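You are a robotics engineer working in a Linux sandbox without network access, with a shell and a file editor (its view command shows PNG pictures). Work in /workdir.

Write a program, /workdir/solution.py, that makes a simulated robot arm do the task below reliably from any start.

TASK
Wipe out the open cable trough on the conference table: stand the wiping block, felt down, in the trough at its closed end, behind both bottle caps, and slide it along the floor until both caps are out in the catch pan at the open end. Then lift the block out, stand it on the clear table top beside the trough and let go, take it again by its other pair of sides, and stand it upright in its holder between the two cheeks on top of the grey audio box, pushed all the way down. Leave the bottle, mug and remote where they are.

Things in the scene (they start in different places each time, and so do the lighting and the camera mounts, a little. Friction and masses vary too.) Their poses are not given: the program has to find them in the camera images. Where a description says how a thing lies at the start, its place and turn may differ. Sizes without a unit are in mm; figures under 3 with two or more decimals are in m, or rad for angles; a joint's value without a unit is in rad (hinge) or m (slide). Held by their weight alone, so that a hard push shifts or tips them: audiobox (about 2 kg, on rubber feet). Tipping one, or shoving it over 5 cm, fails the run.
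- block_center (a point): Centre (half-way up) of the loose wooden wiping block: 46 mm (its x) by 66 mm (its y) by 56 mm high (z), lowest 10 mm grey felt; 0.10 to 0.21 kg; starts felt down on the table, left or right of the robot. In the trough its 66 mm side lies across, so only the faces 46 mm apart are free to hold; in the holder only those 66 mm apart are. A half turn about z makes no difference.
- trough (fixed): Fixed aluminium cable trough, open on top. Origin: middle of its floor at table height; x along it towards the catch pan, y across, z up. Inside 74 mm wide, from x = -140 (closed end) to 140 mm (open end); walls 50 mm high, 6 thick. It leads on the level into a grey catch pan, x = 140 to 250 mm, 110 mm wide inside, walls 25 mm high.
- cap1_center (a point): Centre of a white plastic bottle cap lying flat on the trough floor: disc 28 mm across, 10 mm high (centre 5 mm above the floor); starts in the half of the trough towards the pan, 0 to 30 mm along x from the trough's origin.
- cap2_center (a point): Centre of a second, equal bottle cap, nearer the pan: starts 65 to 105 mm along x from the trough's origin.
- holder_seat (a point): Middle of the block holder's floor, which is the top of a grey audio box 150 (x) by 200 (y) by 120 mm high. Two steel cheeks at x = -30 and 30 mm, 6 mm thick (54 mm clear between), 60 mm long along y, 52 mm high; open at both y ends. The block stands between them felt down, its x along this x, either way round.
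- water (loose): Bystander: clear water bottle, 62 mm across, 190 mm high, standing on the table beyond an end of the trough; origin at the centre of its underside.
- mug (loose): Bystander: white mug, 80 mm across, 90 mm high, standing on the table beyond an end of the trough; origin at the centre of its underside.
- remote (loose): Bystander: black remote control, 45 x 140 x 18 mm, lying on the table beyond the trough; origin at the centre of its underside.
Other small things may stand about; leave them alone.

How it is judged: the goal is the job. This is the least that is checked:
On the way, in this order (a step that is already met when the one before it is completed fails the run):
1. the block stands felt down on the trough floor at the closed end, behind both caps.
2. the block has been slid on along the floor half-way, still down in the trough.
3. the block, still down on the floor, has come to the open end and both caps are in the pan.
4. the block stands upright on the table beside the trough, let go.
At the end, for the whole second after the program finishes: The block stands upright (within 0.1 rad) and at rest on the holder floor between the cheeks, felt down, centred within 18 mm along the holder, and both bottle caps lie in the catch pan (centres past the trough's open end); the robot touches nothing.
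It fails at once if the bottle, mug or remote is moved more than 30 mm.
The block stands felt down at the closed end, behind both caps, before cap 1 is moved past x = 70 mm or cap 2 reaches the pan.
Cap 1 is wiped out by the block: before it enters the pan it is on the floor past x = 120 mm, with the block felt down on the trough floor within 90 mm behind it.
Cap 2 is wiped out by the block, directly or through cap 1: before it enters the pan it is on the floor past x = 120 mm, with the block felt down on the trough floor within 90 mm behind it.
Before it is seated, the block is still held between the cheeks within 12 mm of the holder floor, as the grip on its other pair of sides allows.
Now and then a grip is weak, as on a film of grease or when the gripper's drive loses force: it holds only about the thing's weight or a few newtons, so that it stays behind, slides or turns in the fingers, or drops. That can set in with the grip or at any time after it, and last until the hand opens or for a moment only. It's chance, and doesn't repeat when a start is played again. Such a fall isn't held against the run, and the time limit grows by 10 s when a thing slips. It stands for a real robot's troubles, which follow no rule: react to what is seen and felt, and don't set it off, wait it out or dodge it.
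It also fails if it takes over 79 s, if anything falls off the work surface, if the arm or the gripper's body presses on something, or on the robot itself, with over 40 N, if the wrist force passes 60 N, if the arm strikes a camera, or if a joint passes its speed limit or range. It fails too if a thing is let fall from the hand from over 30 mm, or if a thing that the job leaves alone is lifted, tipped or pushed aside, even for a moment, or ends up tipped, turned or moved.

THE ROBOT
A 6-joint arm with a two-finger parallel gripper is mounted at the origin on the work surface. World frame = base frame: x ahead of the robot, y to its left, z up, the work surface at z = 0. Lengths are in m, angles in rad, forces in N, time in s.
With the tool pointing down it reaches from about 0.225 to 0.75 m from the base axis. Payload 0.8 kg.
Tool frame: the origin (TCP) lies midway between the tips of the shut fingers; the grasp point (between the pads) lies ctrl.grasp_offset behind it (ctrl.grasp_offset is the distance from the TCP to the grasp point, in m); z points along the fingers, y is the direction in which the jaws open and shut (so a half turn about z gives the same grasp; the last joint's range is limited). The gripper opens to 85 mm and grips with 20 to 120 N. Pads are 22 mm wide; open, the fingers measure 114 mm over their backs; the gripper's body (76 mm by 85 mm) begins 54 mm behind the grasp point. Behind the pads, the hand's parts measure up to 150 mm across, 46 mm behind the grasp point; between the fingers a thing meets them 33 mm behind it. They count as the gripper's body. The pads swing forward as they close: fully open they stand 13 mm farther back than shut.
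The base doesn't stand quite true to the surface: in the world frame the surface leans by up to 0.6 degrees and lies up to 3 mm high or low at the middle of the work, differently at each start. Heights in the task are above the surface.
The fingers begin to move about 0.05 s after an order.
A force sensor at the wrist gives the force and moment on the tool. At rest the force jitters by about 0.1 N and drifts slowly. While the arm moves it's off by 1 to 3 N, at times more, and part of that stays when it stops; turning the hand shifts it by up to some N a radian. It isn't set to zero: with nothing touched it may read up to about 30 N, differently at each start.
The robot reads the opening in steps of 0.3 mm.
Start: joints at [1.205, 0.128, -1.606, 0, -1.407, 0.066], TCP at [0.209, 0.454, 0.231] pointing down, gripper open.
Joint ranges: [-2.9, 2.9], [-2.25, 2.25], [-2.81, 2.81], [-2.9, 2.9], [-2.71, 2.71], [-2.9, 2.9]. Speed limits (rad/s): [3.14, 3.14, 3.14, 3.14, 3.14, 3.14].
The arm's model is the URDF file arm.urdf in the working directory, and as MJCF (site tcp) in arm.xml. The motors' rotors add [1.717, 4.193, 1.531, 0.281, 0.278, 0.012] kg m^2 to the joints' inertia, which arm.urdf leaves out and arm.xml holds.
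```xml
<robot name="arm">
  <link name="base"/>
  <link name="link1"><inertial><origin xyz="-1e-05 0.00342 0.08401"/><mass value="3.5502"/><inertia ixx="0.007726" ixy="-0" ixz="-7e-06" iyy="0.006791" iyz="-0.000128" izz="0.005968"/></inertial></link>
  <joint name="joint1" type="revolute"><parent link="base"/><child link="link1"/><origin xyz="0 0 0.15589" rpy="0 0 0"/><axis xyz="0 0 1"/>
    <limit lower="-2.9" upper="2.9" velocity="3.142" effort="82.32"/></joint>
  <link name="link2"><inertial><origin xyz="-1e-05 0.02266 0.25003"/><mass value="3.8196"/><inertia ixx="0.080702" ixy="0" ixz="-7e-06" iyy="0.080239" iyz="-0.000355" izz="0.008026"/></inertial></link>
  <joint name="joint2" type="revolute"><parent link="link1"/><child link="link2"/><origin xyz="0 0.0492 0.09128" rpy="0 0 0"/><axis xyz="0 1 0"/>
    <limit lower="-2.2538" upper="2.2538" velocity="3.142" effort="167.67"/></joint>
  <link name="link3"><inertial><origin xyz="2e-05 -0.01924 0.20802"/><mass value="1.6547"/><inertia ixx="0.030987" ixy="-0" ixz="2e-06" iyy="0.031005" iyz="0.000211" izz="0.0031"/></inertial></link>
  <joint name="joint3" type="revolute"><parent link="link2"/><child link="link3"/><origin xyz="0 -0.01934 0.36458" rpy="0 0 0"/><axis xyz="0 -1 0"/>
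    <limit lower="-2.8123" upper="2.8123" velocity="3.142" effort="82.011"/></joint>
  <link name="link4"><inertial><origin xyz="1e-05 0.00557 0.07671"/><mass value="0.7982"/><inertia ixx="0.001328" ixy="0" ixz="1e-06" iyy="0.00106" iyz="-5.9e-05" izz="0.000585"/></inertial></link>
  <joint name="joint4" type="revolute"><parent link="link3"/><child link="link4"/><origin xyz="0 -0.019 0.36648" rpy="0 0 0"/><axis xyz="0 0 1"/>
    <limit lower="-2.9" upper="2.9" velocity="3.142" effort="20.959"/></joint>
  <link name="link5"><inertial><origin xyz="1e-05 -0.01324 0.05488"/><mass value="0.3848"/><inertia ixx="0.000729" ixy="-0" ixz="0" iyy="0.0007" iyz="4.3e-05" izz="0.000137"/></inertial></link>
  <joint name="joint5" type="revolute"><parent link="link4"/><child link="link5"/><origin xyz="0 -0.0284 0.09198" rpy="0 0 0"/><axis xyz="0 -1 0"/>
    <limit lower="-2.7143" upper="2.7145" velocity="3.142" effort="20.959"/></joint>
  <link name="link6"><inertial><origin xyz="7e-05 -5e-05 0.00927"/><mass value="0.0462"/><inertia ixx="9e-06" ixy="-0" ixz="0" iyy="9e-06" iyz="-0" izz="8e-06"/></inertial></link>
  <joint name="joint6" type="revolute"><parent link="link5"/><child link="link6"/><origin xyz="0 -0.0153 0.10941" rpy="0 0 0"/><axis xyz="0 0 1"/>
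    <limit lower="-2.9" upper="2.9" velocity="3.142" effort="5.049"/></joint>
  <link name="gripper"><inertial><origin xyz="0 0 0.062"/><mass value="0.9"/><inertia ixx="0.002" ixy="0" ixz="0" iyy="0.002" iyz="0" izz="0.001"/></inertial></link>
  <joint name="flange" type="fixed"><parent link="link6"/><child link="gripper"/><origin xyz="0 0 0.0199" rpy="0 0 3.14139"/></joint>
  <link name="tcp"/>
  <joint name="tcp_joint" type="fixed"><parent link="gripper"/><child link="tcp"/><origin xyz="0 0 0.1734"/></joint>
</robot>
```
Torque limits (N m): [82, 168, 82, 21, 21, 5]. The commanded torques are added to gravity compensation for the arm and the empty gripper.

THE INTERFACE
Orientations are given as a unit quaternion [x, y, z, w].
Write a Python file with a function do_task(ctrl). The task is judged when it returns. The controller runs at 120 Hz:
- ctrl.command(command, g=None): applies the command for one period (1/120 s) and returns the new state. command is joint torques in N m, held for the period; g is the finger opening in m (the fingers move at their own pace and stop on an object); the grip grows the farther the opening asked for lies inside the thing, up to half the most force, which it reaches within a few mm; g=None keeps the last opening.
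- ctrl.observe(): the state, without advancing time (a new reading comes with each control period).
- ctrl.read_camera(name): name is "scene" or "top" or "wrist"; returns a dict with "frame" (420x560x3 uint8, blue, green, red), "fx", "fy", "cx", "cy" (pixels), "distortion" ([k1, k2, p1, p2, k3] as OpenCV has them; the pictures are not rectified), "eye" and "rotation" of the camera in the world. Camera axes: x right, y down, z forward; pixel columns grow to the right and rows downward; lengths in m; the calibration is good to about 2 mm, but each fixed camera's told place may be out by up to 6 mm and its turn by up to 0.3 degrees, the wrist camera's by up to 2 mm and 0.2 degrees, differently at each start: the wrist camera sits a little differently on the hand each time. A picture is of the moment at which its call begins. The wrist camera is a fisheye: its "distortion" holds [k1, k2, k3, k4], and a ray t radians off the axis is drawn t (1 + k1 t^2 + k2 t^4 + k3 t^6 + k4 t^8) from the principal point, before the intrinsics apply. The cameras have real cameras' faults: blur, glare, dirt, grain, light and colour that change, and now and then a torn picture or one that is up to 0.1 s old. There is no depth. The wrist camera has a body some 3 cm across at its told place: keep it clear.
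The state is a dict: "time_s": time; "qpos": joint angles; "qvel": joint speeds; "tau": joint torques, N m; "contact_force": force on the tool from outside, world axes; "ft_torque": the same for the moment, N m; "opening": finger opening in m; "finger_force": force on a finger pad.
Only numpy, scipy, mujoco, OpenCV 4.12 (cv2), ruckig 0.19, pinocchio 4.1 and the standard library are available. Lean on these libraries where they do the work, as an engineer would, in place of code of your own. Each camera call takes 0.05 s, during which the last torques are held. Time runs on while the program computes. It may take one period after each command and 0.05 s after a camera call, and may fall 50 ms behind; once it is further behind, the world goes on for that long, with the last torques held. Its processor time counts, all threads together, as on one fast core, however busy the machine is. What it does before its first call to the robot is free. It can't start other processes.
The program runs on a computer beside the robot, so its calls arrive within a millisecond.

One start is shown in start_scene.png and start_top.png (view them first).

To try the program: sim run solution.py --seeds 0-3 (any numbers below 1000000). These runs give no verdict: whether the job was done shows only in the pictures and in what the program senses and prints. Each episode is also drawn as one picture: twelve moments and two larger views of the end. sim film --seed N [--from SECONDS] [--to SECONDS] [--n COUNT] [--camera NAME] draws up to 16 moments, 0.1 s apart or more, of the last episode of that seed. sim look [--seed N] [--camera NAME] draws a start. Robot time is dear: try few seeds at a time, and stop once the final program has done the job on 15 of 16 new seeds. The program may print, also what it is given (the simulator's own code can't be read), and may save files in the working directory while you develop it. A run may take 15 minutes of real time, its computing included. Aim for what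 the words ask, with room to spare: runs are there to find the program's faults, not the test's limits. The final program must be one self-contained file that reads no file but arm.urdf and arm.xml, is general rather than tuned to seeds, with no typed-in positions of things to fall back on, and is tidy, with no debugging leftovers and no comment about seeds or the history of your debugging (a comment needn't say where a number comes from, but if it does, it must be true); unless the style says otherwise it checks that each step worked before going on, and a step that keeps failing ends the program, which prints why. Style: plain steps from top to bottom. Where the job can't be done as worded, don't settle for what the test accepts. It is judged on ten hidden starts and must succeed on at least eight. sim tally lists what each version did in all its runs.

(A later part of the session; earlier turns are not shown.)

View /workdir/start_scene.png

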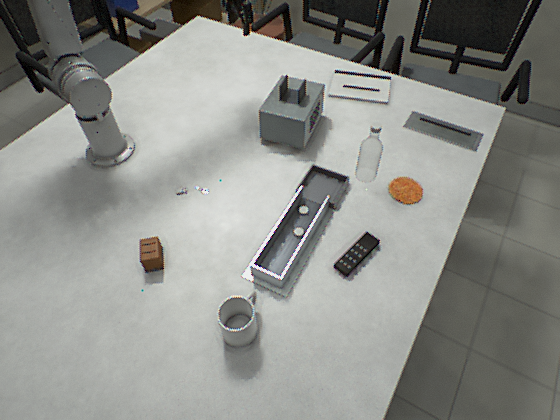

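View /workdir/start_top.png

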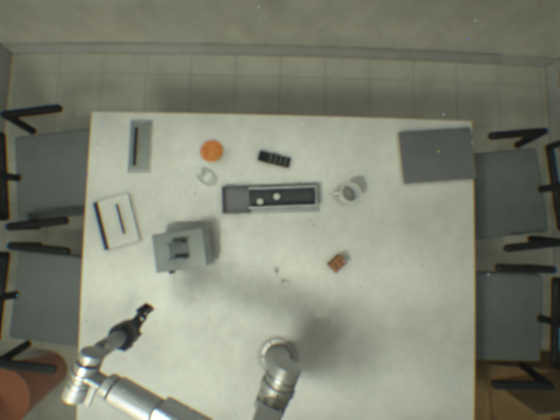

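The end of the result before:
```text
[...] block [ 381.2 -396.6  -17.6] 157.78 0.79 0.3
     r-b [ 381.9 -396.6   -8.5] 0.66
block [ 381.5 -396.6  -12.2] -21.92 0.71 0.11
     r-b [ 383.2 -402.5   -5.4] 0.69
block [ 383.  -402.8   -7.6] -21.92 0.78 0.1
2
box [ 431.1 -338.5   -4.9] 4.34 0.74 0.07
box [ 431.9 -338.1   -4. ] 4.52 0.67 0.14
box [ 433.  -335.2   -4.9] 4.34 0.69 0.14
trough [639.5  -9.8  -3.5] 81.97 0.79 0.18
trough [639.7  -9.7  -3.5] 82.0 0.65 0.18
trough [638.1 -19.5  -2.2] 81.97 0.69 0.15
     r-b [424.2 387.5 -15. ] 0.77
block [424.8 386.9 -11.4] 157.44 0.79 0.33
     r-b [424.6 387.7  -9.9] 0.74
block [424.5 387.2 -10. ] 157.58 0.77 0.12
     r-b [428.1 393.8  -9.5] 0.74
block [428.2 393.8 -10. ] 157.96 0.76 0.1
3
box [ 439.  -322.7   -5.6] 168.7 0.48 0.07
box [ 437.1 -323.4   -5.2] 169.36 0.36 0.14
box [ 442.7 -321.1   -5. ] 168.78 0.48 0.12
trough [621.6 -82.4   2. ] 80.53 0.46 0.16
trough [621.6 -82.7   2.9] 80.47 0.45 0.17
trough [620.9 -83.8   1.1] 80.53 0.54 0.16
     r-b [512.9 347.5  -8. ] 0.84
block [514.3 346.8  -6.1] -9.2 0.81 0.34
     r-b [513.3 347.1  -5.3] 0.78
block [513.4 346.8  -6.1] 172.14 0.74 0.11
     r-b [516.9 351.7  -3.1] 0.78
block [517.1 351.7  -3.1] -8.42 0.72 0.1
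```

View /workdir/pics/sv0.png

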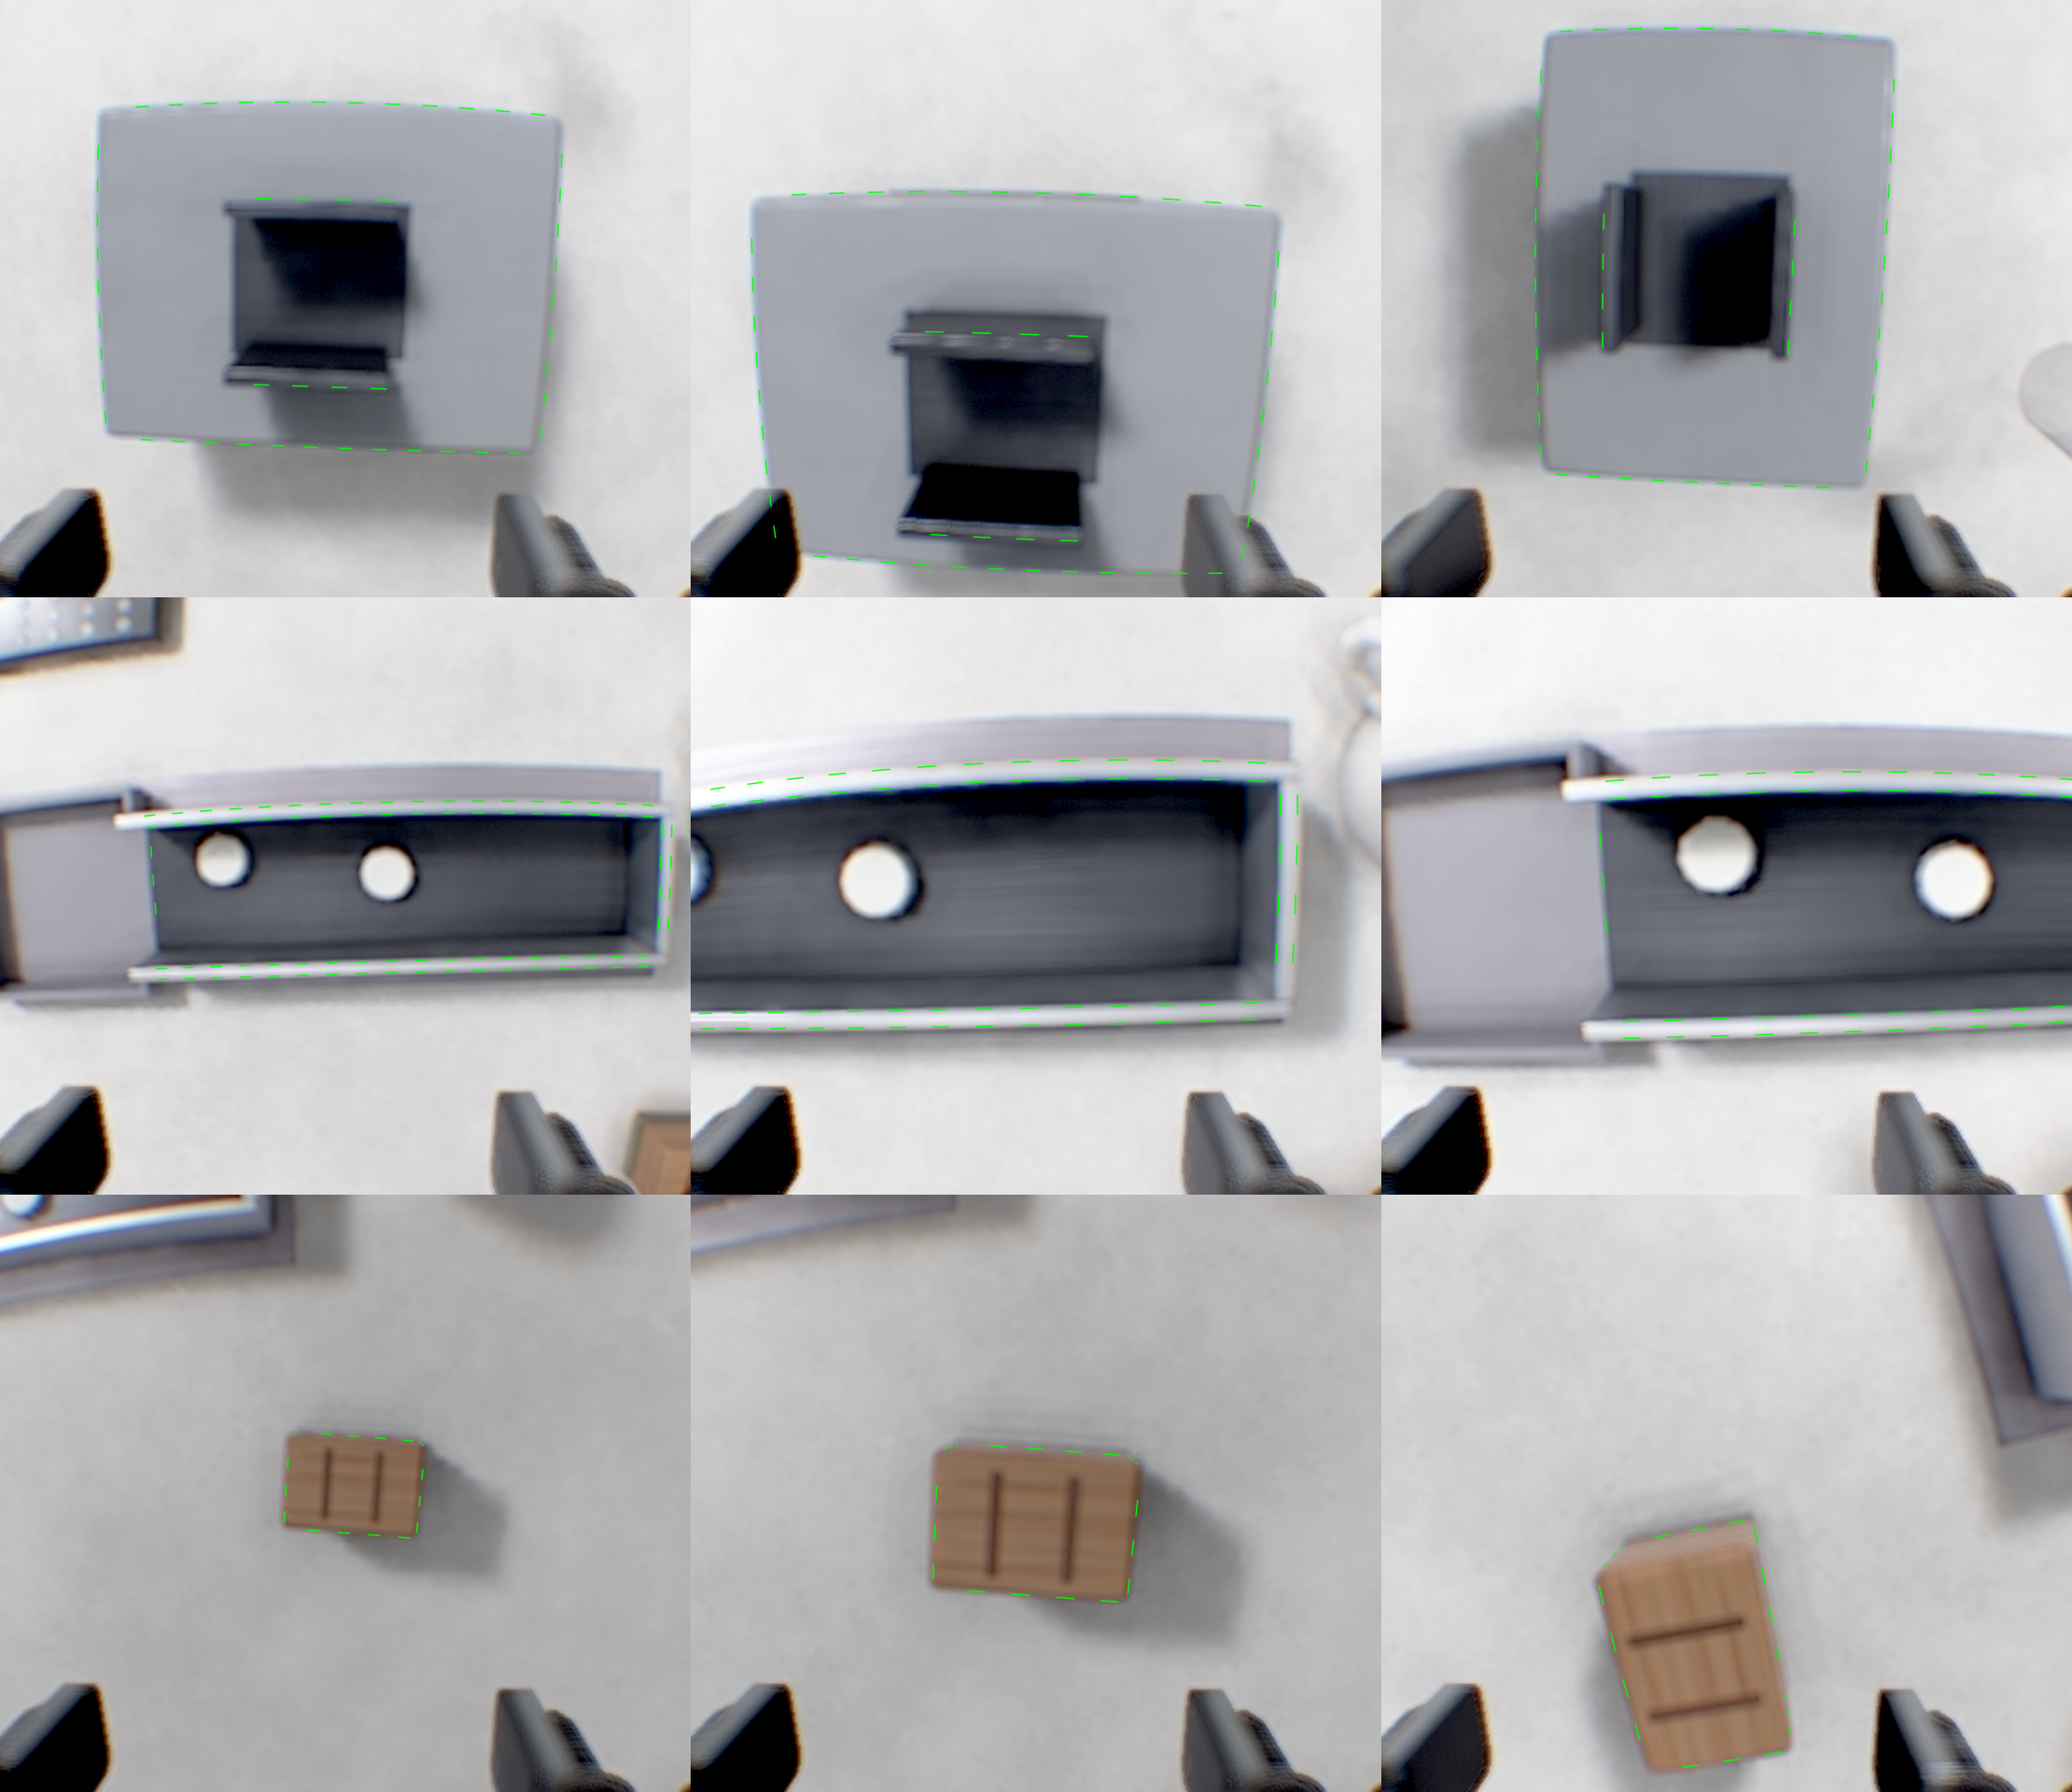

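```bash
cd /workdir; cat > solution.py <<'E'
"""Wipe two bottle caps out of a cable trough, regrip the block and seat it in its holder.

The fixed cameras find things roughly and the wrist camera finds them finely. Each thing is
measured with the hand turned as it will be for the work, so that the error in the camera's
mount is the same for the block and for the gap it goes into. Heights are found by touch.
"""
import itertools
from typing import NamedTuple

import cv2
import mujoco
import numpy as np
from ruckig import InputParameter, Ruckig, Trajectory
from scipy.spatial.transform import Rotation

cv2.setNumThreads(1)

DT = 1 / 120
X, Y, Z = np.eye(3)
ZERO = np.zeros(3)

BLOCK = np.array([0.046, 0.066, 0.056])
FELT = 0.010
NARROW, WIDE = 0, 1           # the block's axis that lies between the jaws
BOX_TOP = 0.120
WIPE_START, WIPE_END = -0.092, 0.130    # the block's centre along the trough
TRAVEL_HEIGHT = 0.215         # the finger tips clear the bottle and the holder
TRIES = 4


class Setback(Exception):
    """A step did not work; it may be tried again."""


class GiveUp(Exception):
    """The job cannot be finished."""


# ---------------------------------------------------------------- geometry

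def turn(axis, angle):
    return cv2.Rodrigues(axis * float(angle))[0]


class Pose(NamedTuple):
    p: np.ndarray
    R: np.ndarray

    @property
    def yaw(self):
        return np.arctan2(self.R[1, 0], self.R[0, 0])

    def to_world(self, points):
        return np.asarray(points) @ self.R.T + self.p

    def to_local(self, points):
        return (np.asarray(points) - self.p) @ self.R

    def __matmul__(self, other):
        return Pose(self.to_world(other.p), self.R @ other.R)

    def inverse(self):
        return Pose(-self.p @ self.R, self.R.T)


def hand_rotation(yaw, tilt=0.0):
    """Fingers down with the camera's side facing `yaw`, then tilted about the jaws' axis."""
    return turn(Z, yaw) @ turn(Y, tilt) @ np.diag([1.0, -1.0, -1.0])


def at_height(p, z):
    return np.array([p[0], p[1], z])


def box_distance(box, points):
    """Level distance from the audio box's footprint."""
    return np.linalg.norm(np.maximum(np.abs(box.to_local(points)[..., :2]) - [0.075, 0.1], 0), axis=-1)


def trough_distance(trough, points):
    """Level distance from the footprint of the trough and its pan."""
    local = trough.to_local(points)[..., :2] - [0.055, 0]
    return np.linalg.norm(np.maximum(np.abs(local) - [0.2, 0.06], 0), axis=-1)


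# ---------------------------------------------------------------- pictures

class View:
    """One picture with its camera model."""

    def __init__(self, name, shot):
        self.image = shot["frame"].astype(np.float32)
        self.pose = Pose(np.array(shot["eye"]), Rotation.from_quat(shot["rotation"]).as_matrix())
        self.K = np.array([[shot["fx"], 0, shot["cx"]], [0, shot["fy"], shot["cy"]], [0, 0, 1.0]])
        self.distortion = np.array(shot["distortion"], float)
        self.lens = cv2.fisheye if name == "wrist" else cv2
        smooth = cv2.GaussianBlur(self.image, (0, 0), 0.9)
        blue, green, red = cv2.split(smooth)
        self.grey = np.sqrt((blue + green + red) / (3 * smooth.mean()))
        self.redness = np.log(red + 6) - 0.5 * np.log((green + 6) * (blue + 6))

    def project(self, points):
        local = self.pose.to_local(points).reshape(-1, 1, 3)
        pixels = self.lens.projectPoints(local, ZERO, ZERO, self.K, self.distortion)[0]
        return pixels.reshape(*np.shape(points)[:-1], 2)

    def plan(self, channel, grid):
        """The picture resampled on a level grid of world points."""
        return read_pixels(channel, self.project(grid))


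def read_pixels(channel, pixels):
    return cv2.remap(channel, pixels.astype(np.float32), None, cv2.INTER_LINEAR,
                     borderMode=cv2.BORDER_REPLICATE)


def level_grid(xs, ys, z=0.0):
    return np.stack(np.meshgrid(xs, ys, [z], indexing="ij"), -1)[:, :, 0]


def peak(score):
    return np.unravel_index(np.argmax(score), score.shape)


def spot_contrast(plan, inner, outer):
    """Mean over a disc less the mean over a ring around it; radii in cells."""
    r = np.hypot(*np.mgrid[-outer - 1:outer + 2, -outer - 1:outer + 2])
    disc, ring = r <= inner, np.abs(r - outer) <= 1
    return cv2.filter2D(plan, -1, disc / disc.sum() - ring / ring.sum())


# ---------------------------------------------------------------- rough search, fixed cameras

CELL = 0.004
TABLE = level_grid(np.arange(0.05, 0.88, CELL), np.arange(-0.66, 0.66, CELL))
IN_REACH = np.abs(np.linalg.norm(TABLE, axis=-1) - 0.5) < 0.28

# Level lines as (x from, x to, y from, y to, height).
TROUGH_OUTLINE = ([(-0.14, 0.14, y, y, 0.05) for y in (-0.037, 0.037)]
                  + [(0.145, 0.25, y, y, 0.025) for y in (-0.058, 0.058)]
                  + 2 * [(-0.14, -0.14, -0.035, 0.035, 0.05), (0.253, 0.253, -0.055, 0.055, 0.025)])
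BOX_OUTLINE = ([(-0.07, 0.07, y, y, BOX_TOP) for y in (-0.1, 0.1)]
               + [(x, x, -0.095, 0.095, BOX_TOP) for x in (-0.075, 0.075)])


def edge_directions(views, height):
    """Edges in the plan view at a height, as complex numbers of twice their normal's angle."""
    field = 0
    for view in views:
        plan = cv2.GaussianBlur(view.plan(np.log(view.grey + 0.05), TABLE + height * Z), (0, 0), 0.7)
        along_x, along_y = np.gradient(plan)
        doubled = (along_x + 1j * along_y) ** 2
        field = field + doubled / (np.abs(doubled) + 0.02 ** 2)
    return (field / len(views)).astype(np.complex64)


def search_outline(views, outline, full_turn):
    """The place and turn at which an outline best matches the edges seen, and how well."""
    pad = 70
    rows, columns = IN_REACH.shape
    fields = {z: np.pad(edge_directions(views, z), pad) for z in {line[4] for line in outline}}
    found = []
    for yaw in np.arange(0, full_turn, np.radians(3)):
        R = turn(Z, yaw)
        facing_x = {z: (f * np.complex64(np.exp(-2j * yaw))).real.copy() for z, f in fields.items()}
        total, count = np.zeros((rows, columns), np.float32), 0
        for x0, x1, y0, y1, z in outline:
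            points = np.linspace([x0, y0], [x1, y1], int(np.hypot(x1 - x0, y1 - y0) / 0.016) + 1)
            add = np.add if x0 == x1 else np.subtract
            for i, j in np.rint(points @ R[:2, :2].T / CELL).astype(int) + pad:
                add(total, facing_x[z][i:i + rows, j:j + columns], out=total)
            count += len(points)
        cell = peak(total * IN_REACH)
        found.append((Pose(TABLE[cell], R), total[cell] / count))
    return max(found, key=lambda match: match[1])


def search_wood(views):
    """The block-sized spot that is redder than its surroundings in every view."""
    contrast = [spot_contrast(view.plan(view.redness, TABLE + 0.04 * Z), 5, 18) for view in views]
    score = np.prod(np.maximum(contrast, 0.005), 0) ** (1 / len(views)) * IN_REACH
    return TABLE[peak(score)], score.max()


def search_clear_spot(views, trough, box):
    """Bare table on the robot's side of the trough, with room for the open hand."""
    clutter = 0
    for view in views:
        plan = cv2.GaussianBlur(view.plan(np.log(view.grey + 0.05), TABLE), (0, 0), 1.0)
        detail = np.abs(plan - cv2.GaussianBlur(plan, (0, 0), 4.0))
        clutter = clutter + cv2.dilate(detail, cv2.getStructuringElement(cv2.MORPH_ELLIPSE, (31, 31)))
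    local = trough.to_local(TABLE)
    along, beside = local[..., 0], local[..., 1] * np.sign(trough.to_local(ZERO)[1])
    room = box_distance(box, TABLE)
    allowed = (np.abs(along) < 0.12) & (beside > 0.125) & (beside < 0.19) & (room > 0.1) & IN_REACH
    if not allowed.any():
        raise GiveUp("there is no room beside the trough")
    cost = clutter + 0.5 * np.abs(beside - 0.14) + 0.1 * np.abs(along) + np.maximum(0.16 - room, 0)
    return at_height(TABLE[peak(np.where(allowed, -cost, -np.inf))], trough.p[2])


# ---------------------------------------------------------------- fine fit, wrist camera

def edge(start, end, brighter, signed=True):
    """A model edge cut into short pieces; `brighter` points to its brighter side if `signed`."""
    pieces = max(2, round(np.linalg.norm(np.subtract(end, start)) / 0.015))
    knots = np.linspace(start, end, pieces + 1)
    return [(a, b, brighter, signed) for a, b in zip(knots[:-1], knots[1:])]


def trough_edges(_eye):
    edges = 2 * edge((-0.14, -0.033, 0.05), (-0.14, 0.033, 0.05), -X)
    edges += edge((-0.146, -0.033, 0.05), (-0.146, 0.033, 0.05), X)
    edges += edge((0.14, -0.025, 0), (0.14, 0.025, 0), X)
    for s in (-1, 1):
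        edges += edge((-0.135, s * 0.037, 0.05), (0.135, s * 0.037, 0.05), s * Y)
        edges += edge((-0.135, s * 0.043, 0.05), (0.135, s * 0.043, 0.05), -s * Y)
    return edges


def box_edges(_eye):
    edges = []
    for s in (-1, 1):
        edges += edge((s * 0.0745, -0.092, BOX_TOP), (s * 0.0745, 0.092, BOX_TOP), X, False)
        edges += edge((-0.068, s * 0.0995, BOX_TOP), (0.068, s * 0.0995, BOX_TOP), Y, False)
        edges += 2 * edge((s * 0.033, -0.028, 0.172), (s * 0.033, 0.028, 0.172), s * X)
    return edges


def wood_edges(eye):
    """The outline of the block's wooden part, whose edges are rounded, as seen from `eye`."""
    corners = np.array([-BLOCK / 2 + FELT * Z + 0.0007, BLOCK / 2 - 0.0007])
    sees = np.array([eye < corners[0], eye > corners[1]])
    edges = []
    for i, j, k in ((0, 1, 2), (1, 2, 0), (2, 0, 1)):
        for a, b in itertools.product((0, 1), repeat=2):
            if sees[a, i] != sees[b, j]:
                ends = corners.copy()
                ends[:, i], ends[:, j] = corners[a, i], corners[b, j]
                ends[:, k] += (0.003, -0.003)
                edges += edge(*ends, corners.mean(0) - ends.mean(0))
    return edges


SPAN = 40    # pixels searched on each side of a model edge


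def edge_profiles(view, channel, edges, pose, freedoms):
    """For each piece in view: the picture's slope across it, and pixels moved per unit freedom."""
    start, end, brighter = (np.array([e[i] for e in edges]) @ pose.R.T for i in range(3))
    signed = np.array([e[3] for e in edges])
    middle, tiny = (start + end) / 2, 1e-4
    nudges = [brighter] + [shift + np.cross(axis, middle) for shift, axis, _ in freedoms]
    a, b, centre, *nudged = view.project(pose.p + np.array([start, end, middle] + [middle + tiny * n for n in nudges]))
    length = np.linalg.norm(b - a, axis=1)
    normal = (b - a)[:, ::-1] * [1, -1] / length[:, None]
    rates = np.sum((nudged - centre) * normal, -1).T / tiny
    side = np.sign(rates[:, :1])
    pixels = (centre[:, None, None] + np.linspace(-0.45, 0.45, 8)[:, None, None] * (b - a)[:, None, None]
              + np.arange(-SPAN, SPAN + 1)[:, None] * (side * normal)[:, None, None])
    values = read_pixels(channel, pixels.reshape(len(edges), -1, 2)).reshape(pixels.shape[:3])
    slope = np.gradient(values.mean(1), axis=1)
    slope = np.where(signed[:, None], np.maximum(slope, 0), np.abs(slope))
    seen = (centre > 4).all(1) & (centre < np.subtract(channel.shape[::-1], 4)).all(1) & (length > 3)
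    return slope[seen], (side * rates[:, 1:])[seen]


def fit_edges(view, channel, model, pose, freedoms):
    """Coarse-to-fine search for the pose that lays a model's edges on the picture's.

    A freedom is (shift direction, turn axis, range). Returns the pose and a match from 0 to 1.
    """
    directions = np.array([f[:2] for f in freedoms])
    grid = np.array(list(itertools.product(*[np.linspace(-f[2], f[2], 9) for f in freedoms])))
    for scale in (1, 0.35, 0.12):
        slope, rates = edge_profiles(view, channel, model(pose.to_local(view.pose.p)), pose, freedoms)
        if len(slope) < 4:
            return pose, 0.0
        slope = cv2.GaussianBlur(slope / (slope.max(1, keepdims=True) + 0.015), (9, 1), 0.5 + scale)
        offsets = (scale * grid @ rates.T + SPAN).astype(np.float32)
        pieces = np.tile(np.arange(len(slope), dtype=np.float32), (len(grid), 1))
        match = cv2.remap(slope, offsets, pieces, cv2.INTER_CUBIC).mean(1)
        shift, rotation = np.tensordot(scale * grid[np.argmax(match)], directions, 1)
        pose = Pose(pose.p + shift, cv2.Rodrigues(rotation)[0] @ pose.R)
    return pose, match.max()


def on_level(shift, yaw):
    return [(X, ZERO, shift), (Y, ZERO, shift), (ZERO, Z, yaw)]


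def fit_fixture(view, model, rough):
    pose, _ = fit_edges(view, view.grey, model, rough, on_level(0.016, 0.06))
    return fit_edges(view, view.grey, model, pose, on_level(0.004, 0.015) + [(Z, ZERO, 0.008)])


def fit_block(view, near):
    """The upright block whose centre is about at `near`."""
    grid = level_grid(np.arange(-0.08, 0.08, CELL), np.arange(-0.08, 0.08, CELL)) + near + 0.02 * Z
    centre = at_height(grid[peak(cv2.GaussianBlur(view.plan(view.redness, grid), (0, 0), 4))], near[2])
    fits = [fit_edges(view, view.redness, wood_edges, Pose(centre, turn(Z, yaw)), on_level(0.01, 0.3))
            for yaw in np.arange(6) * np.pi / 6]
    return max(fits, key=lambda fit: fit[1])


# ---------------------------------------------------------------- the arm

class Arm:
    """Computed-torque tracking of a hand pose, with straight, jerk-limited moves."""

    BANDWIDTH = np.array([32, 32, 32, 36, 36, 50.0])
    FRICTION = np.array([1.1, 2.0, 1.1, 0.28, 0.28, 0.06])
    DAMPING = np.array([0.7, 1.4, 0.8, 0.15, 0.15, 0.1])

    def __init__(self, ctrl):
        self.model = mujoco.MjModel.from_xml_path("arm.xml")
        self.model.opt.gravity[:] = 0
        self.data = mujoco.MjData(self.model)
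        self.ctrl = ctrl
        self.state = ctrl.observe()
        start = self.kinematics(self.state["qpos"])[0]
        self.p, self.yaw, self.tilt = start.p, start.yaw, 0.0
        self.q = self.solve(self.state["qpos"], self.p, self.yaw, self.tilt)
        self.dq = np.zeros(6)
        self.integral = np.zeros(6)
        self.opening = self.state["opening"]
        self.force_zero = self.state["contact_force"].copy()
        self.force = ZERO

    def kinematics(self, q):
        self.data.qpos[:] = q
        mujoco.mj_kinematics(self.model, self.data)
        mujoco.mj_comPos(self.model, self.data)
        jacobian = np.zeros((6, 6))
        mujoco.mj_jacSite(self.model, self.data, jacobian[:3], jacobian[3:], 0)
        return Pose(self.data.site_xpos[0].copy(), self.data.site_xmat[0].reshape(3, 3).copy()), jacobian

    @property
    def hand(self):
        return self.kinematics(self.state["qpos"])[0]

    def solve(self, q, p, yaw, tilt):
        R = hand_rotation(yaw, tilt)
        for _ in range(12):
            pose, jacobian = self.kinematics(q)
            error = np.r_[p - pose.p, Rotation.from_matrix(R @ pose.R.T).as_rotvec()]
            if np.abs(error).max() < 1e-8 and (np.abs(q) < self.model.jnt_range[:, 1] - 0.05).all():
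                return q
            q = q + np.linalg.solve(jacobian, error)
        raise Setback(f"the hand cannot reach {np.round(p, 3)}")

    def step(self, p, yaw, tilt):
        """One control period towards a hand pose."""
        q = self.solve(self.q, p, yaw, tilt)
        dq = (q - self.q) / DT
        error, w = self.q - self.state["qpos"], self.BANDWIDTH
        self.integral += 6 * w ** 2 * error * DT
        self.data.qpos[:], self.data.qvel[:] = self.state["qpos"], self.dq
        self.data.qacc[:] = (np.clip((dq - self.dq) / DT, -15, 15) + w ** 2 * error
                             + 1.6 * w * (self.dq - self.state["qvel"]) + self.integral)
        mujoco.mj_inverse(self.model, self.data)
        torque = self.data.qfrc_inverse + self.FRICTION * np.tanh(dq / 0.01) + self.DAMPING * dq
        self.p, self.yaw, self.tilt, self.q, self.dq = p, yaw, tilt, q, dq
        self.state = self.ctrl.command(torque, self.opening)
        self.force = self.force + 0.3 * (self.state["contact_force"] - self.force_zero - self.force)

    def wait(self, seconds):
        for _ in range(round(seconds / DT)):
            self.step(self.p, self.yaw, self.tilt)

    def zero_force(self):
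        self.wait(0.12)
        self.force_zero, self.force = self.force_zero + self.force, ZERO

    def path(self, p, yaw=None, tilt=None, speed=0.5):
        """The hand poses, one a period, of a straight move that keeps the joints' speeds down."""
        start = np.r_[self.p, self.yaw, self.tilt]
        change = np.r_[p, self.yaw if yaw is None else yaw, self.tilt if tilt is None else tilt] - start
        joints = [self.q]
        for pose in start + np.linspace(0, 1, 13)[1:, None] * change:
            joints.append(self.solve(joints[-1], pose[:3], *pose[3:]))
        length = np.linalg.norm(change[:3]) + 1e-4
        joint_travel = 12 * np.abs(np.diff(joints, axis=0)).max() + 1e-4
        acceleration = min(1.6 / length, 7 / joint_travel)
        limits, timing = InputParameter(1), Trajectory(1)
        limits.current_position, limits.target_position = [0], [1]
        limits.max_velocity = [min(speed / length, 2.2 / joint_travel)]
        limits.max_acceleration, limits.max_jerk = [acceleration], [8 * acceleration]
        Ruckig(1).calculate(limits, timing)
        for t in np.arange(DT, timing.duration + DT, DT):
            pose = start + timing.at_time(min(t, timing.duration))[0][0] * change
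            yield pose[:3], pose[3], pose[4]

    def move(self, p, yaw=None, tilt=None, speed=0.5, until=None):
        """A straight move. Brakes and returns False as soon as `until()` holds."""
        for pose in self.path(p, yaw, tilt, speed):
            before = np.r_[self.p, self.yaw, self.tilt]
            self.step(*pose)
            if until and until():
                rate = np.r_[self.p, self.yaw, self.tilt] - before
                periods = int(np.abs(self.dq).max() / (10 * DT)) + 1
                for share in np.linspace(1, 0, periods + 1)[1:]:
                    self.step(self.p + share * rate[:3], self.yaw + share * rate[3], self.tilt + share * rate[4])
                return False
        return True

    def set_opening(self, opening):
        """Order an opening and wait until the fingers stand still."""
        if opening == self.opening:
            return
        self.opening = opening
        self.wait(0.1)
        for _ in range(20):
            before = self.state["opening"]
            self.wait(0.07)
            if abs(self.state["opening"] - before) < 0.0004:
                break

    def look(self, *names):
        """Pictures taken at rest; the wait outlasts the age of a late picture."""
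        self.wait(0.15)
        views = [View(name, self.ctrl.read_camera(name)) for name in names]
        self.state = self.ctrl.observe()
        return views


# ---------------------------------------------------------------- the job

class Job:
    def __init__(self, ctrl):
        self.arm = Arm(ctrl)
        self.grasp_offset = ctrl.grasp_offset
        self.held = None          # the block's pose in the hand
        self.width = None         # the opening at which it is held

    def say(self, text):
        print(f"{self.arm.state['time_s']:5.1f} s  {text}")

    def hand_yaw(self, yaw, p):
        """`yaw` or its half turn: in the wrist's range, the camera away from the trough's ends."""
        bearing = np.arctan2(p[1], p[0])
        inward = 1.2 * self.trough.p - p
        options = [y for y in yaw + np.pi * np.arange(-3, 4) if abs(y - bearing) < 2.5]
        return max(options, key=lambda y: inward @ turn(Z, y)[:, 0])

    def go_over(self, p, yaw):
        """Take the empty hand to `p`, above everything unless it is near by."""
        arm = self.arm
        far = np.linalg.norm((p - arm.p)[:2]) > 0.12
        height = max(p[2], TRAVEL_HEIGHT if far else 0)
        if arm.p[2] < height - 0.005:
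            arm.move(at_height(arm.p, height))
        arm.move(at_height(p, height), yaw)
        if height > p[2]:
            arm.move(p)

    def look_down(self, p, yaw, height):
        """A wrist picture from about straight above `p`, the finger tips `height` over it."""
        self.go_over(p + height * Z - 0.052 * turn(Z, yaw)[:, 0], yaw)
        return self.arm.look("wrist")[0]

    def find_roughly(self):
        views = self.arm.look("top", "scene")
        self.trough, trough_match = search_outline(views, TROUGH_OUTLINE, 2 * np.pi)
        self.box, box_match = search_outline(views, BOX_OUTLINE, np.pi)
        self.block_near, redness = search_wood(views)
        self.say(f"{self.trough.p} {trough_match:.2f} {self.box.p} {box_match:.2f} {self.block_near} {redness:.2f}")
        if trough_match < 0.3 or box_match < 0.2 or redness < 0.06:
            raise Setback("the fixed cameras do not show the trough, the box and the block")
        self.spot = search_clear_spot(views, self.trough, self.box)

    def measure(self, name, model, rough, p, yaw, height):
        """Fit a fixture in two wrist pictures that have to agree."""
        first, match = fit_fixture(self.look_down(p, yaw, height), model, rough)
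        second, _ = fit_fixture(self.arm.look("wrist")[0], model, first)
        self.say(f"{name} {first.p.round(4)} {second.p.round(4)} {first.yaw:.4f} {second.yaw:.4f} {match:.2f}")
        if match < 0.3 or np.linalg.norm((first.p - second.p)[:2]) > 0.0015:
            raise Setback(f"the {name} is not seen clearly")
        return Pose((first.p + second.p) / 2, second.R)

    def measure_box(self):
        yaw = self.hand_yaw(self.box.yaw, self.box.p)
        self.box = self.measure("box", box_edges, self.box, self.box.p, yaw, 0.25)

    def measure_trough(self):
        yaw = self.hand_yaw(self.trough.yaw + np.pi / 2, self.trough.p)
        self.trough = self.measure("trough", trough_edges, self.trough, self.trough.p, yaw, 0.16)

    def grip_yaw(self, block, sides):
        return self.hand_yaw(block.yaw + (np.pi / 2 if sides == NARROW else 0), block.p)

    def pick(self, sides):
        arm = self.arm
        centre = at_height(self.block_near, self.trough.p[2] + BLOCK[2] / 2)
        arm.opening = BLOCK[sides] + 0.018
        yaw = arm.yaw if np.linalg.norm((centre - arm.p)[:2]) < 0.1 else self.hand_yaw(np.pi / 2, centre)
        block, match = fit_block(self.look_down(centre, yaw, 0.12), centre)
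        self.say(f"block {block.p.round(4)} {block.yaw:.3f} {match:.2f}")
        view = self.look_down(block.p, self.grip_yaw(block, sides), 0.07)
        block, match = fit_edges(view, view.redness, wood_edges, block, on_level(0.008, 0.08))
        self.say(f"block {block.p.round(4)} {block.yaw:.3f} {match:.2f}")
        grip = block.p + (0.010 - self.grasp_offset) * Z
        arm.move(grip + 0.05 * Z, self.grip_yaw(block, sides))
        arm.look("wrist")
        arm.zero_force()
        if not arm.move(grip, speed=0.08, until=lambda: arm.force[2] > 10):
            raise GiveUp("finger hit")
        arm.set_opening(BLOCK[sides] - 0.012)
        self.width = arm.state["opening"]
        self.held = arm.hand.inverse() @ block
        self.say(f"grip {self.width} {arm.state['finger_force']} {arm.force} {self.held.p}")
        arm.look("wrist")

    def lost(self):
        return abs(self.arm.state["opening"] - self.width) > 0.004

    def hand_over(self, p, yaw):
        """The hand's place that has the held block's underside at `p`."""
        return p + BLOCK[2] / 2 * Z - hand_rotation(yaw) @ (self.held.p * [1, 0, 1])

    def carry(self, p, yaw):
        arm = self.arm
        line = np.linspace(arm.p, p, 30)
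        room = box_distance(self.box, line).min()
        lift = 0.03
        if room < 0.1 or trough_distance(self.trough, line).min() < 0.045:
            lift = 0.068
        if room < 0.055:
            lift = 0.19
        goal = self.hand_over(at_height(p, self.trough.p[2] + lift), yaw)
        if goal[2] > arm.p[2] + 0.003:
            if not arm.move(at_height(arm.p, goal[2]), speed=0.3, until=self.lost):
                arm.look("wrist", "top", "scene")
                raise GiveUp("lost")
        arm.look("wrist")
        if not arm.move(at_height(goal, arm.p[2]), yaw, speed=0.35, until=self.lost):
            arm.look("wrist", "top", "scene")
            raise GiveUp("lost")
        arm.look("wrist")

    def give_way(self):
        """A period's level shift of the hand away from a force that is beyond the sensor's noise."""
        force = self.arm.force * [1, 1, 0]
        return 0.001 * DT * (force - np.clip(force, -2.5, 2.5))

    def set_down(self, p, press):
        arm = self.arm
        goal = self.hand_over(p, arm.yaw)
        arm.zero_force()
        if not arm.move(at_height(arm.p, goal[2] + 0.009), speed=0.07, until=lambda: arm.force[2] > 7):
            raise GiveUp(f"early contact {arm.p[2] - goal[2]} {arm.force}")
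        arm.zero_force()
        while arm.force[2] < press and arm.p[2] > goal[2] - 0.012:
            arm.step(arm.p + self.give_way() - DT * (0.02 if arm.force[2] < 2 else 0.005) * Z, arm.yaw, 0.0)
        arm.wait(0.1)
        self.say(f"down {arm.p[2] - goal[2]:.4f} {arm.force}")

    def slide(self, x):
        arm, trough = self.arm, self.trough
        goal = self.hand_over(trough.to_world([x, 0, 0]), arm.yaw)
        offset = np.zeros(3)
        for p, yaw, tilt in arm.path(at_height(goal, arm.p[2]), speed=0.08):
            offset += trough.R[:, 1] * (trough.R[:, 1] @ self.give_way())
            offset[2] = np.clip(offset[2] + 0.001 * DT * (arm.force[2] - 5), -0.005, 0.005)
            arm.step(p + offset, yaw, tilt)
            if np.linalg.norm(arm.force) > 30:
                raise GiveUp("jam")
        self.say(f"slid {offset} {arm.force}")

    def let_go(self):
        arm = self.arm
        self.block_near = (arm.hand @ self.held).p
        arm.set_opening(self.width + 0.018)
        self.held = None
        arm.move(arm.p + 0.06 * Z)


def do_task(ctrl):
    job = Job(ctrl)
    arm = job.arm
    try:
        job.find_roughly()
        job.measure_box()
        job.measure_trough()
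        job.pick(NARROW)
        yaw = job.hand_yaw(job.trough.yaw + np.pi / 2, job.trough.p)
        job.carry(job.spot, yaw)
        start = job.trough.to_world([WIPE_START, 0, 0])
        job.carry(start, yaw)
        job.set_down(start, 5)
        arm.look("wrist")
        job.slide(WIPE_END)
        job.slide(WIPE_END - 0.035)
        arm.look("wrist")
        job.carry(job.spot, yaw)
        job.set_down(job.spot, 4)
        job.let_go()
        arm.look("wrist", "top", "scene")
        job.pick(WIDE)
        seat = job.box.to_world(BOX_TOP * Z)
        job.carry(seat, job.hand_yaw(job.box.yaw, seat))
        job.set_down(seat, 8)
        job.let_go()
        job.look_down(job.box.p, arm.yaw, 0.25)
    except (Setback, GiveUp) as reason:
        job.say(f"giving up: {reason}")
E
cat > dev/wrap.py <<'E'

# ---- dev recorder
import pickle as _pk, time as _tm
_inner = do_task
class _Rec:
    def __init__(s, c): s.c=c; s.log=[]; s.pics=[]; s.grasp_offset=c.grasp_offset
    def observe(s): return s.c.observe()
    def command(s, t, g=None):
        r=s.c.command(t,g); s.log.append(np.r_[r['time_s'],r['qpos'],r['qvel'],t,r['contact_force'],r['ft_torque'],r['opening'],r['finger_force'],g]); return r
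    def read_camera(s,n):
        st=s.c.observe(); r=s.c.read_camera(n); s.pics.append((n,r,st)); return r
def do_task(ctrl):
    r=_Rec(ctrl); np.set_printoptions(precision=4,suppress=True)
    try: _inner(r)
    finally:
        tag='r%06d'%(int(_tm.time()*1000)%1000000); print('REC',tag)
        _pk.dump(dict(log=np.array(r.log),pics=r.pics),open('data/%s.pkl'%tag,'wb'))
E
cat > dev/run.sh <<'E'
#!/bin/bash
cd /workdir; cat solution.py $2 dev/wrap.py > dev/rec.py; sim run dev/rec.py --seeds $1 | tee dev/last.txt
python - <<'P'
import re,os
s=None
for l in open('dev/last.txt'):
    m=re.match(r'seed (\d+):',l)
    if m:s=m[1]
    m=re.search(r'REC (\w+)',l)
    if m: os.rename(f'data/{m[1]}.pkl',f'data/s{s}.pkl')
P
E
chmod +x dev/run.sh; dev/run.sh 0-2
```

```text
seed 0: ran (32.6 s, 0.47 s of it while the program computed)
  peaks (forces smoothed over 0.04 s; joint_speed as a share of its limit): {'wrist_N': 6.28, 'joint_speed': 0.68}
  printed:
      0.2 s  [ 0.622 -0.08   0.   ] 0.65 [ 0.434 -0.324  0.   ] 0.44 [0.522 0.356 0.   ] 0.18
      3.5 s  box [ 0.4393 -0.3227 -0.0036] [ 0.4394 -0.3228 -0.0036] 2.9459 2.9439 0.41
      5.5 s  trough [ 0.6216 -0.0829  0.0025] [ 0.6216 -0.0829  0.0024] 1.4038 1.4052 0.43
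      8.2 s  block [0.518  0.3492 0.0304] 2.997 0.84
      8.9 s  block [0.518  0.3489 0.0304] 2.997 0.83
     10.9 s  grip 0.045402000000000005 62.05079913139343 [0.4335 0.5996 2.0161] [ 0.0002  0.0001 -0.0085]
     17.1 s  down -0.0030 [-0.3674 -0.0306  4.334 ]
     20.3 s  slid [ 0.     -0.      0.0015] [-0.172  -0.4692  5.0724]
     20.9 s  slid [ 0.      0.     -0.0003] [0.2366 0.4298 5.5041]
     24.7 s  down 0.0003 [-0.3441  0.0445  4.1452]
     27.1 s  block [ 0.4735 -0.0407  0.0304] 1.400 0.83
     28.5 s  block [ 0.4757 -0.038   0.0304] 1.400 0.83
     30.4 s  grip 0.065044 67.7265465259552 [0.9453 0.2899 4.624 ] [ 0.0001  0.0004 -0.0083]
     31.3 s  giving up: lost
    REC r942239
seed 1: ran (38.31 s, 0.48 s of it while the program computed)
  peaks (forces smoothed over 0.04 s; joint_speed as a share of its limit): {'wrist_N': 9.83, 'joint_speed': 0.69}
  printed:
      0.2 s  [0.698 0.068 0.   ] 0.61 [0.49  0.332 0.   ] 0.52 [ 0.386 -0.388  0.   ] 0.40
      2.5 s  box [0.4868 0.3348 0.0005] [0.4869 0.335  0.0002] 3.1163 3.1148 0.56
      4.5 s  trough [ 0.6972  0.0669 -0.0013] [ 0.6973  0.067  -0.0011] 1.7283 1.7283 0.78
      7.3 s  block [ 0.3846 -0.4012  0.0268] 2.759 0.84
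      8.1 s  block [ 0.3839 -0.4003  0.0268] 2.759 0.87
     10.1 s  grip 0.045402000000000005 61.67603015899658 [ 1.0895 -0.9572  4.9747] [ 0.0001 -0.0003 -0.0084]
     16.5 s  down -0.0034 [-0.3587  0.462   6.0725]
     19.6 s  slid [-0.     -0.      0.0007] [-0.0058 -0.3632  4.8944]
     20.2 s  slid [ 0.  0. -0.] [-0.1212  0.8844  4.8648]
     24.2 s  down -0.0030 [-0.4297  0.0711  4.8963]
     26.6 s  block [0.55   0.0252 0.0268] 1.739 0.85
     28.0 s  block [0.5513 0.0217 0.0268] 1.726 0.87
     29.9 s  grip 0.06536600000000001 67.90399432182312 [1.3107 0.277  5.8274] [ 0.0001 -0.0005 -0.0082]
     35.0 s  down -0.0015 [-1.45   -0.4176 10.214 ]
    REC r943329
seed 2: ran (40.4 s, 0.47 s of it while the program computed)
  peaks (forces smoothed over 0.04 s; joint_speed as a share of its limit): {'wrist_N': 9.06, 'joint_speed': 0.68}
  printed:
      0.2 s  [ 0.646 -0.004  0.   ] 0.75 [ 0.438 -0.336  0.   ] 0.50 [0.438 0.376 0.   ] 0.48
      3.6 s  box [ 0.4313 -0.3386 -0.0035] [ 0.4312 -0.3386 -0.004 ] 0.0758 0.0753 0.68
      5.7 s  trough [ 0.6421  0.0077 -0.0039] [ 0.642   0.0071 -0.0038] 1.4300 1.4314 0.58
      8.5 s  block [0.4293 0.3899 0.0242] -0.397 0.82
     10.4 s  block [0.4286 0.3837 0.0242] -0.390 0.76
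     12.3 s  grip 0.045402000000000005 61.83099031448364 [0.3672 0.5431 2.7151] [-0.0002 -0.0001 -0.0085]
     18.5 s  down -0.0032 [-0.6064  0.2135  5.7328]
     21.6 s  slid [0.    0.    0.002] [-0.4142 -0.584   5.4068]
     22.2 s  slid [ 0.      0.     -0.0002] [-0.1614  0.5666  4.2845]
     26.3 s  down -0.0063 [-0.5582 -0.1358  5.6523]
     28.7 s  block [0.4824 0.0189 0.0242] 1.435 0.84
     30.1 s  block [0.4854 0.0162 0.0242] 1.430 0.83
     32.1 s  grip 0.06536600000000001 68.01068902015686 [0.652  0.3162 4.1001] [-0.     -0.0003 -0.0084]
     37.0 s  down -0.0028 [-0.8228  1.4008  9.8383]
    REC r945054
seed 0 drawn, picture: /workdir/pics/film_15_0.png
seed 1 drawn, picture: /workdir/pics/film_15_1.png
seed 2 drawn, picture: /workdir/pics/film_15_2.png
3 run
```

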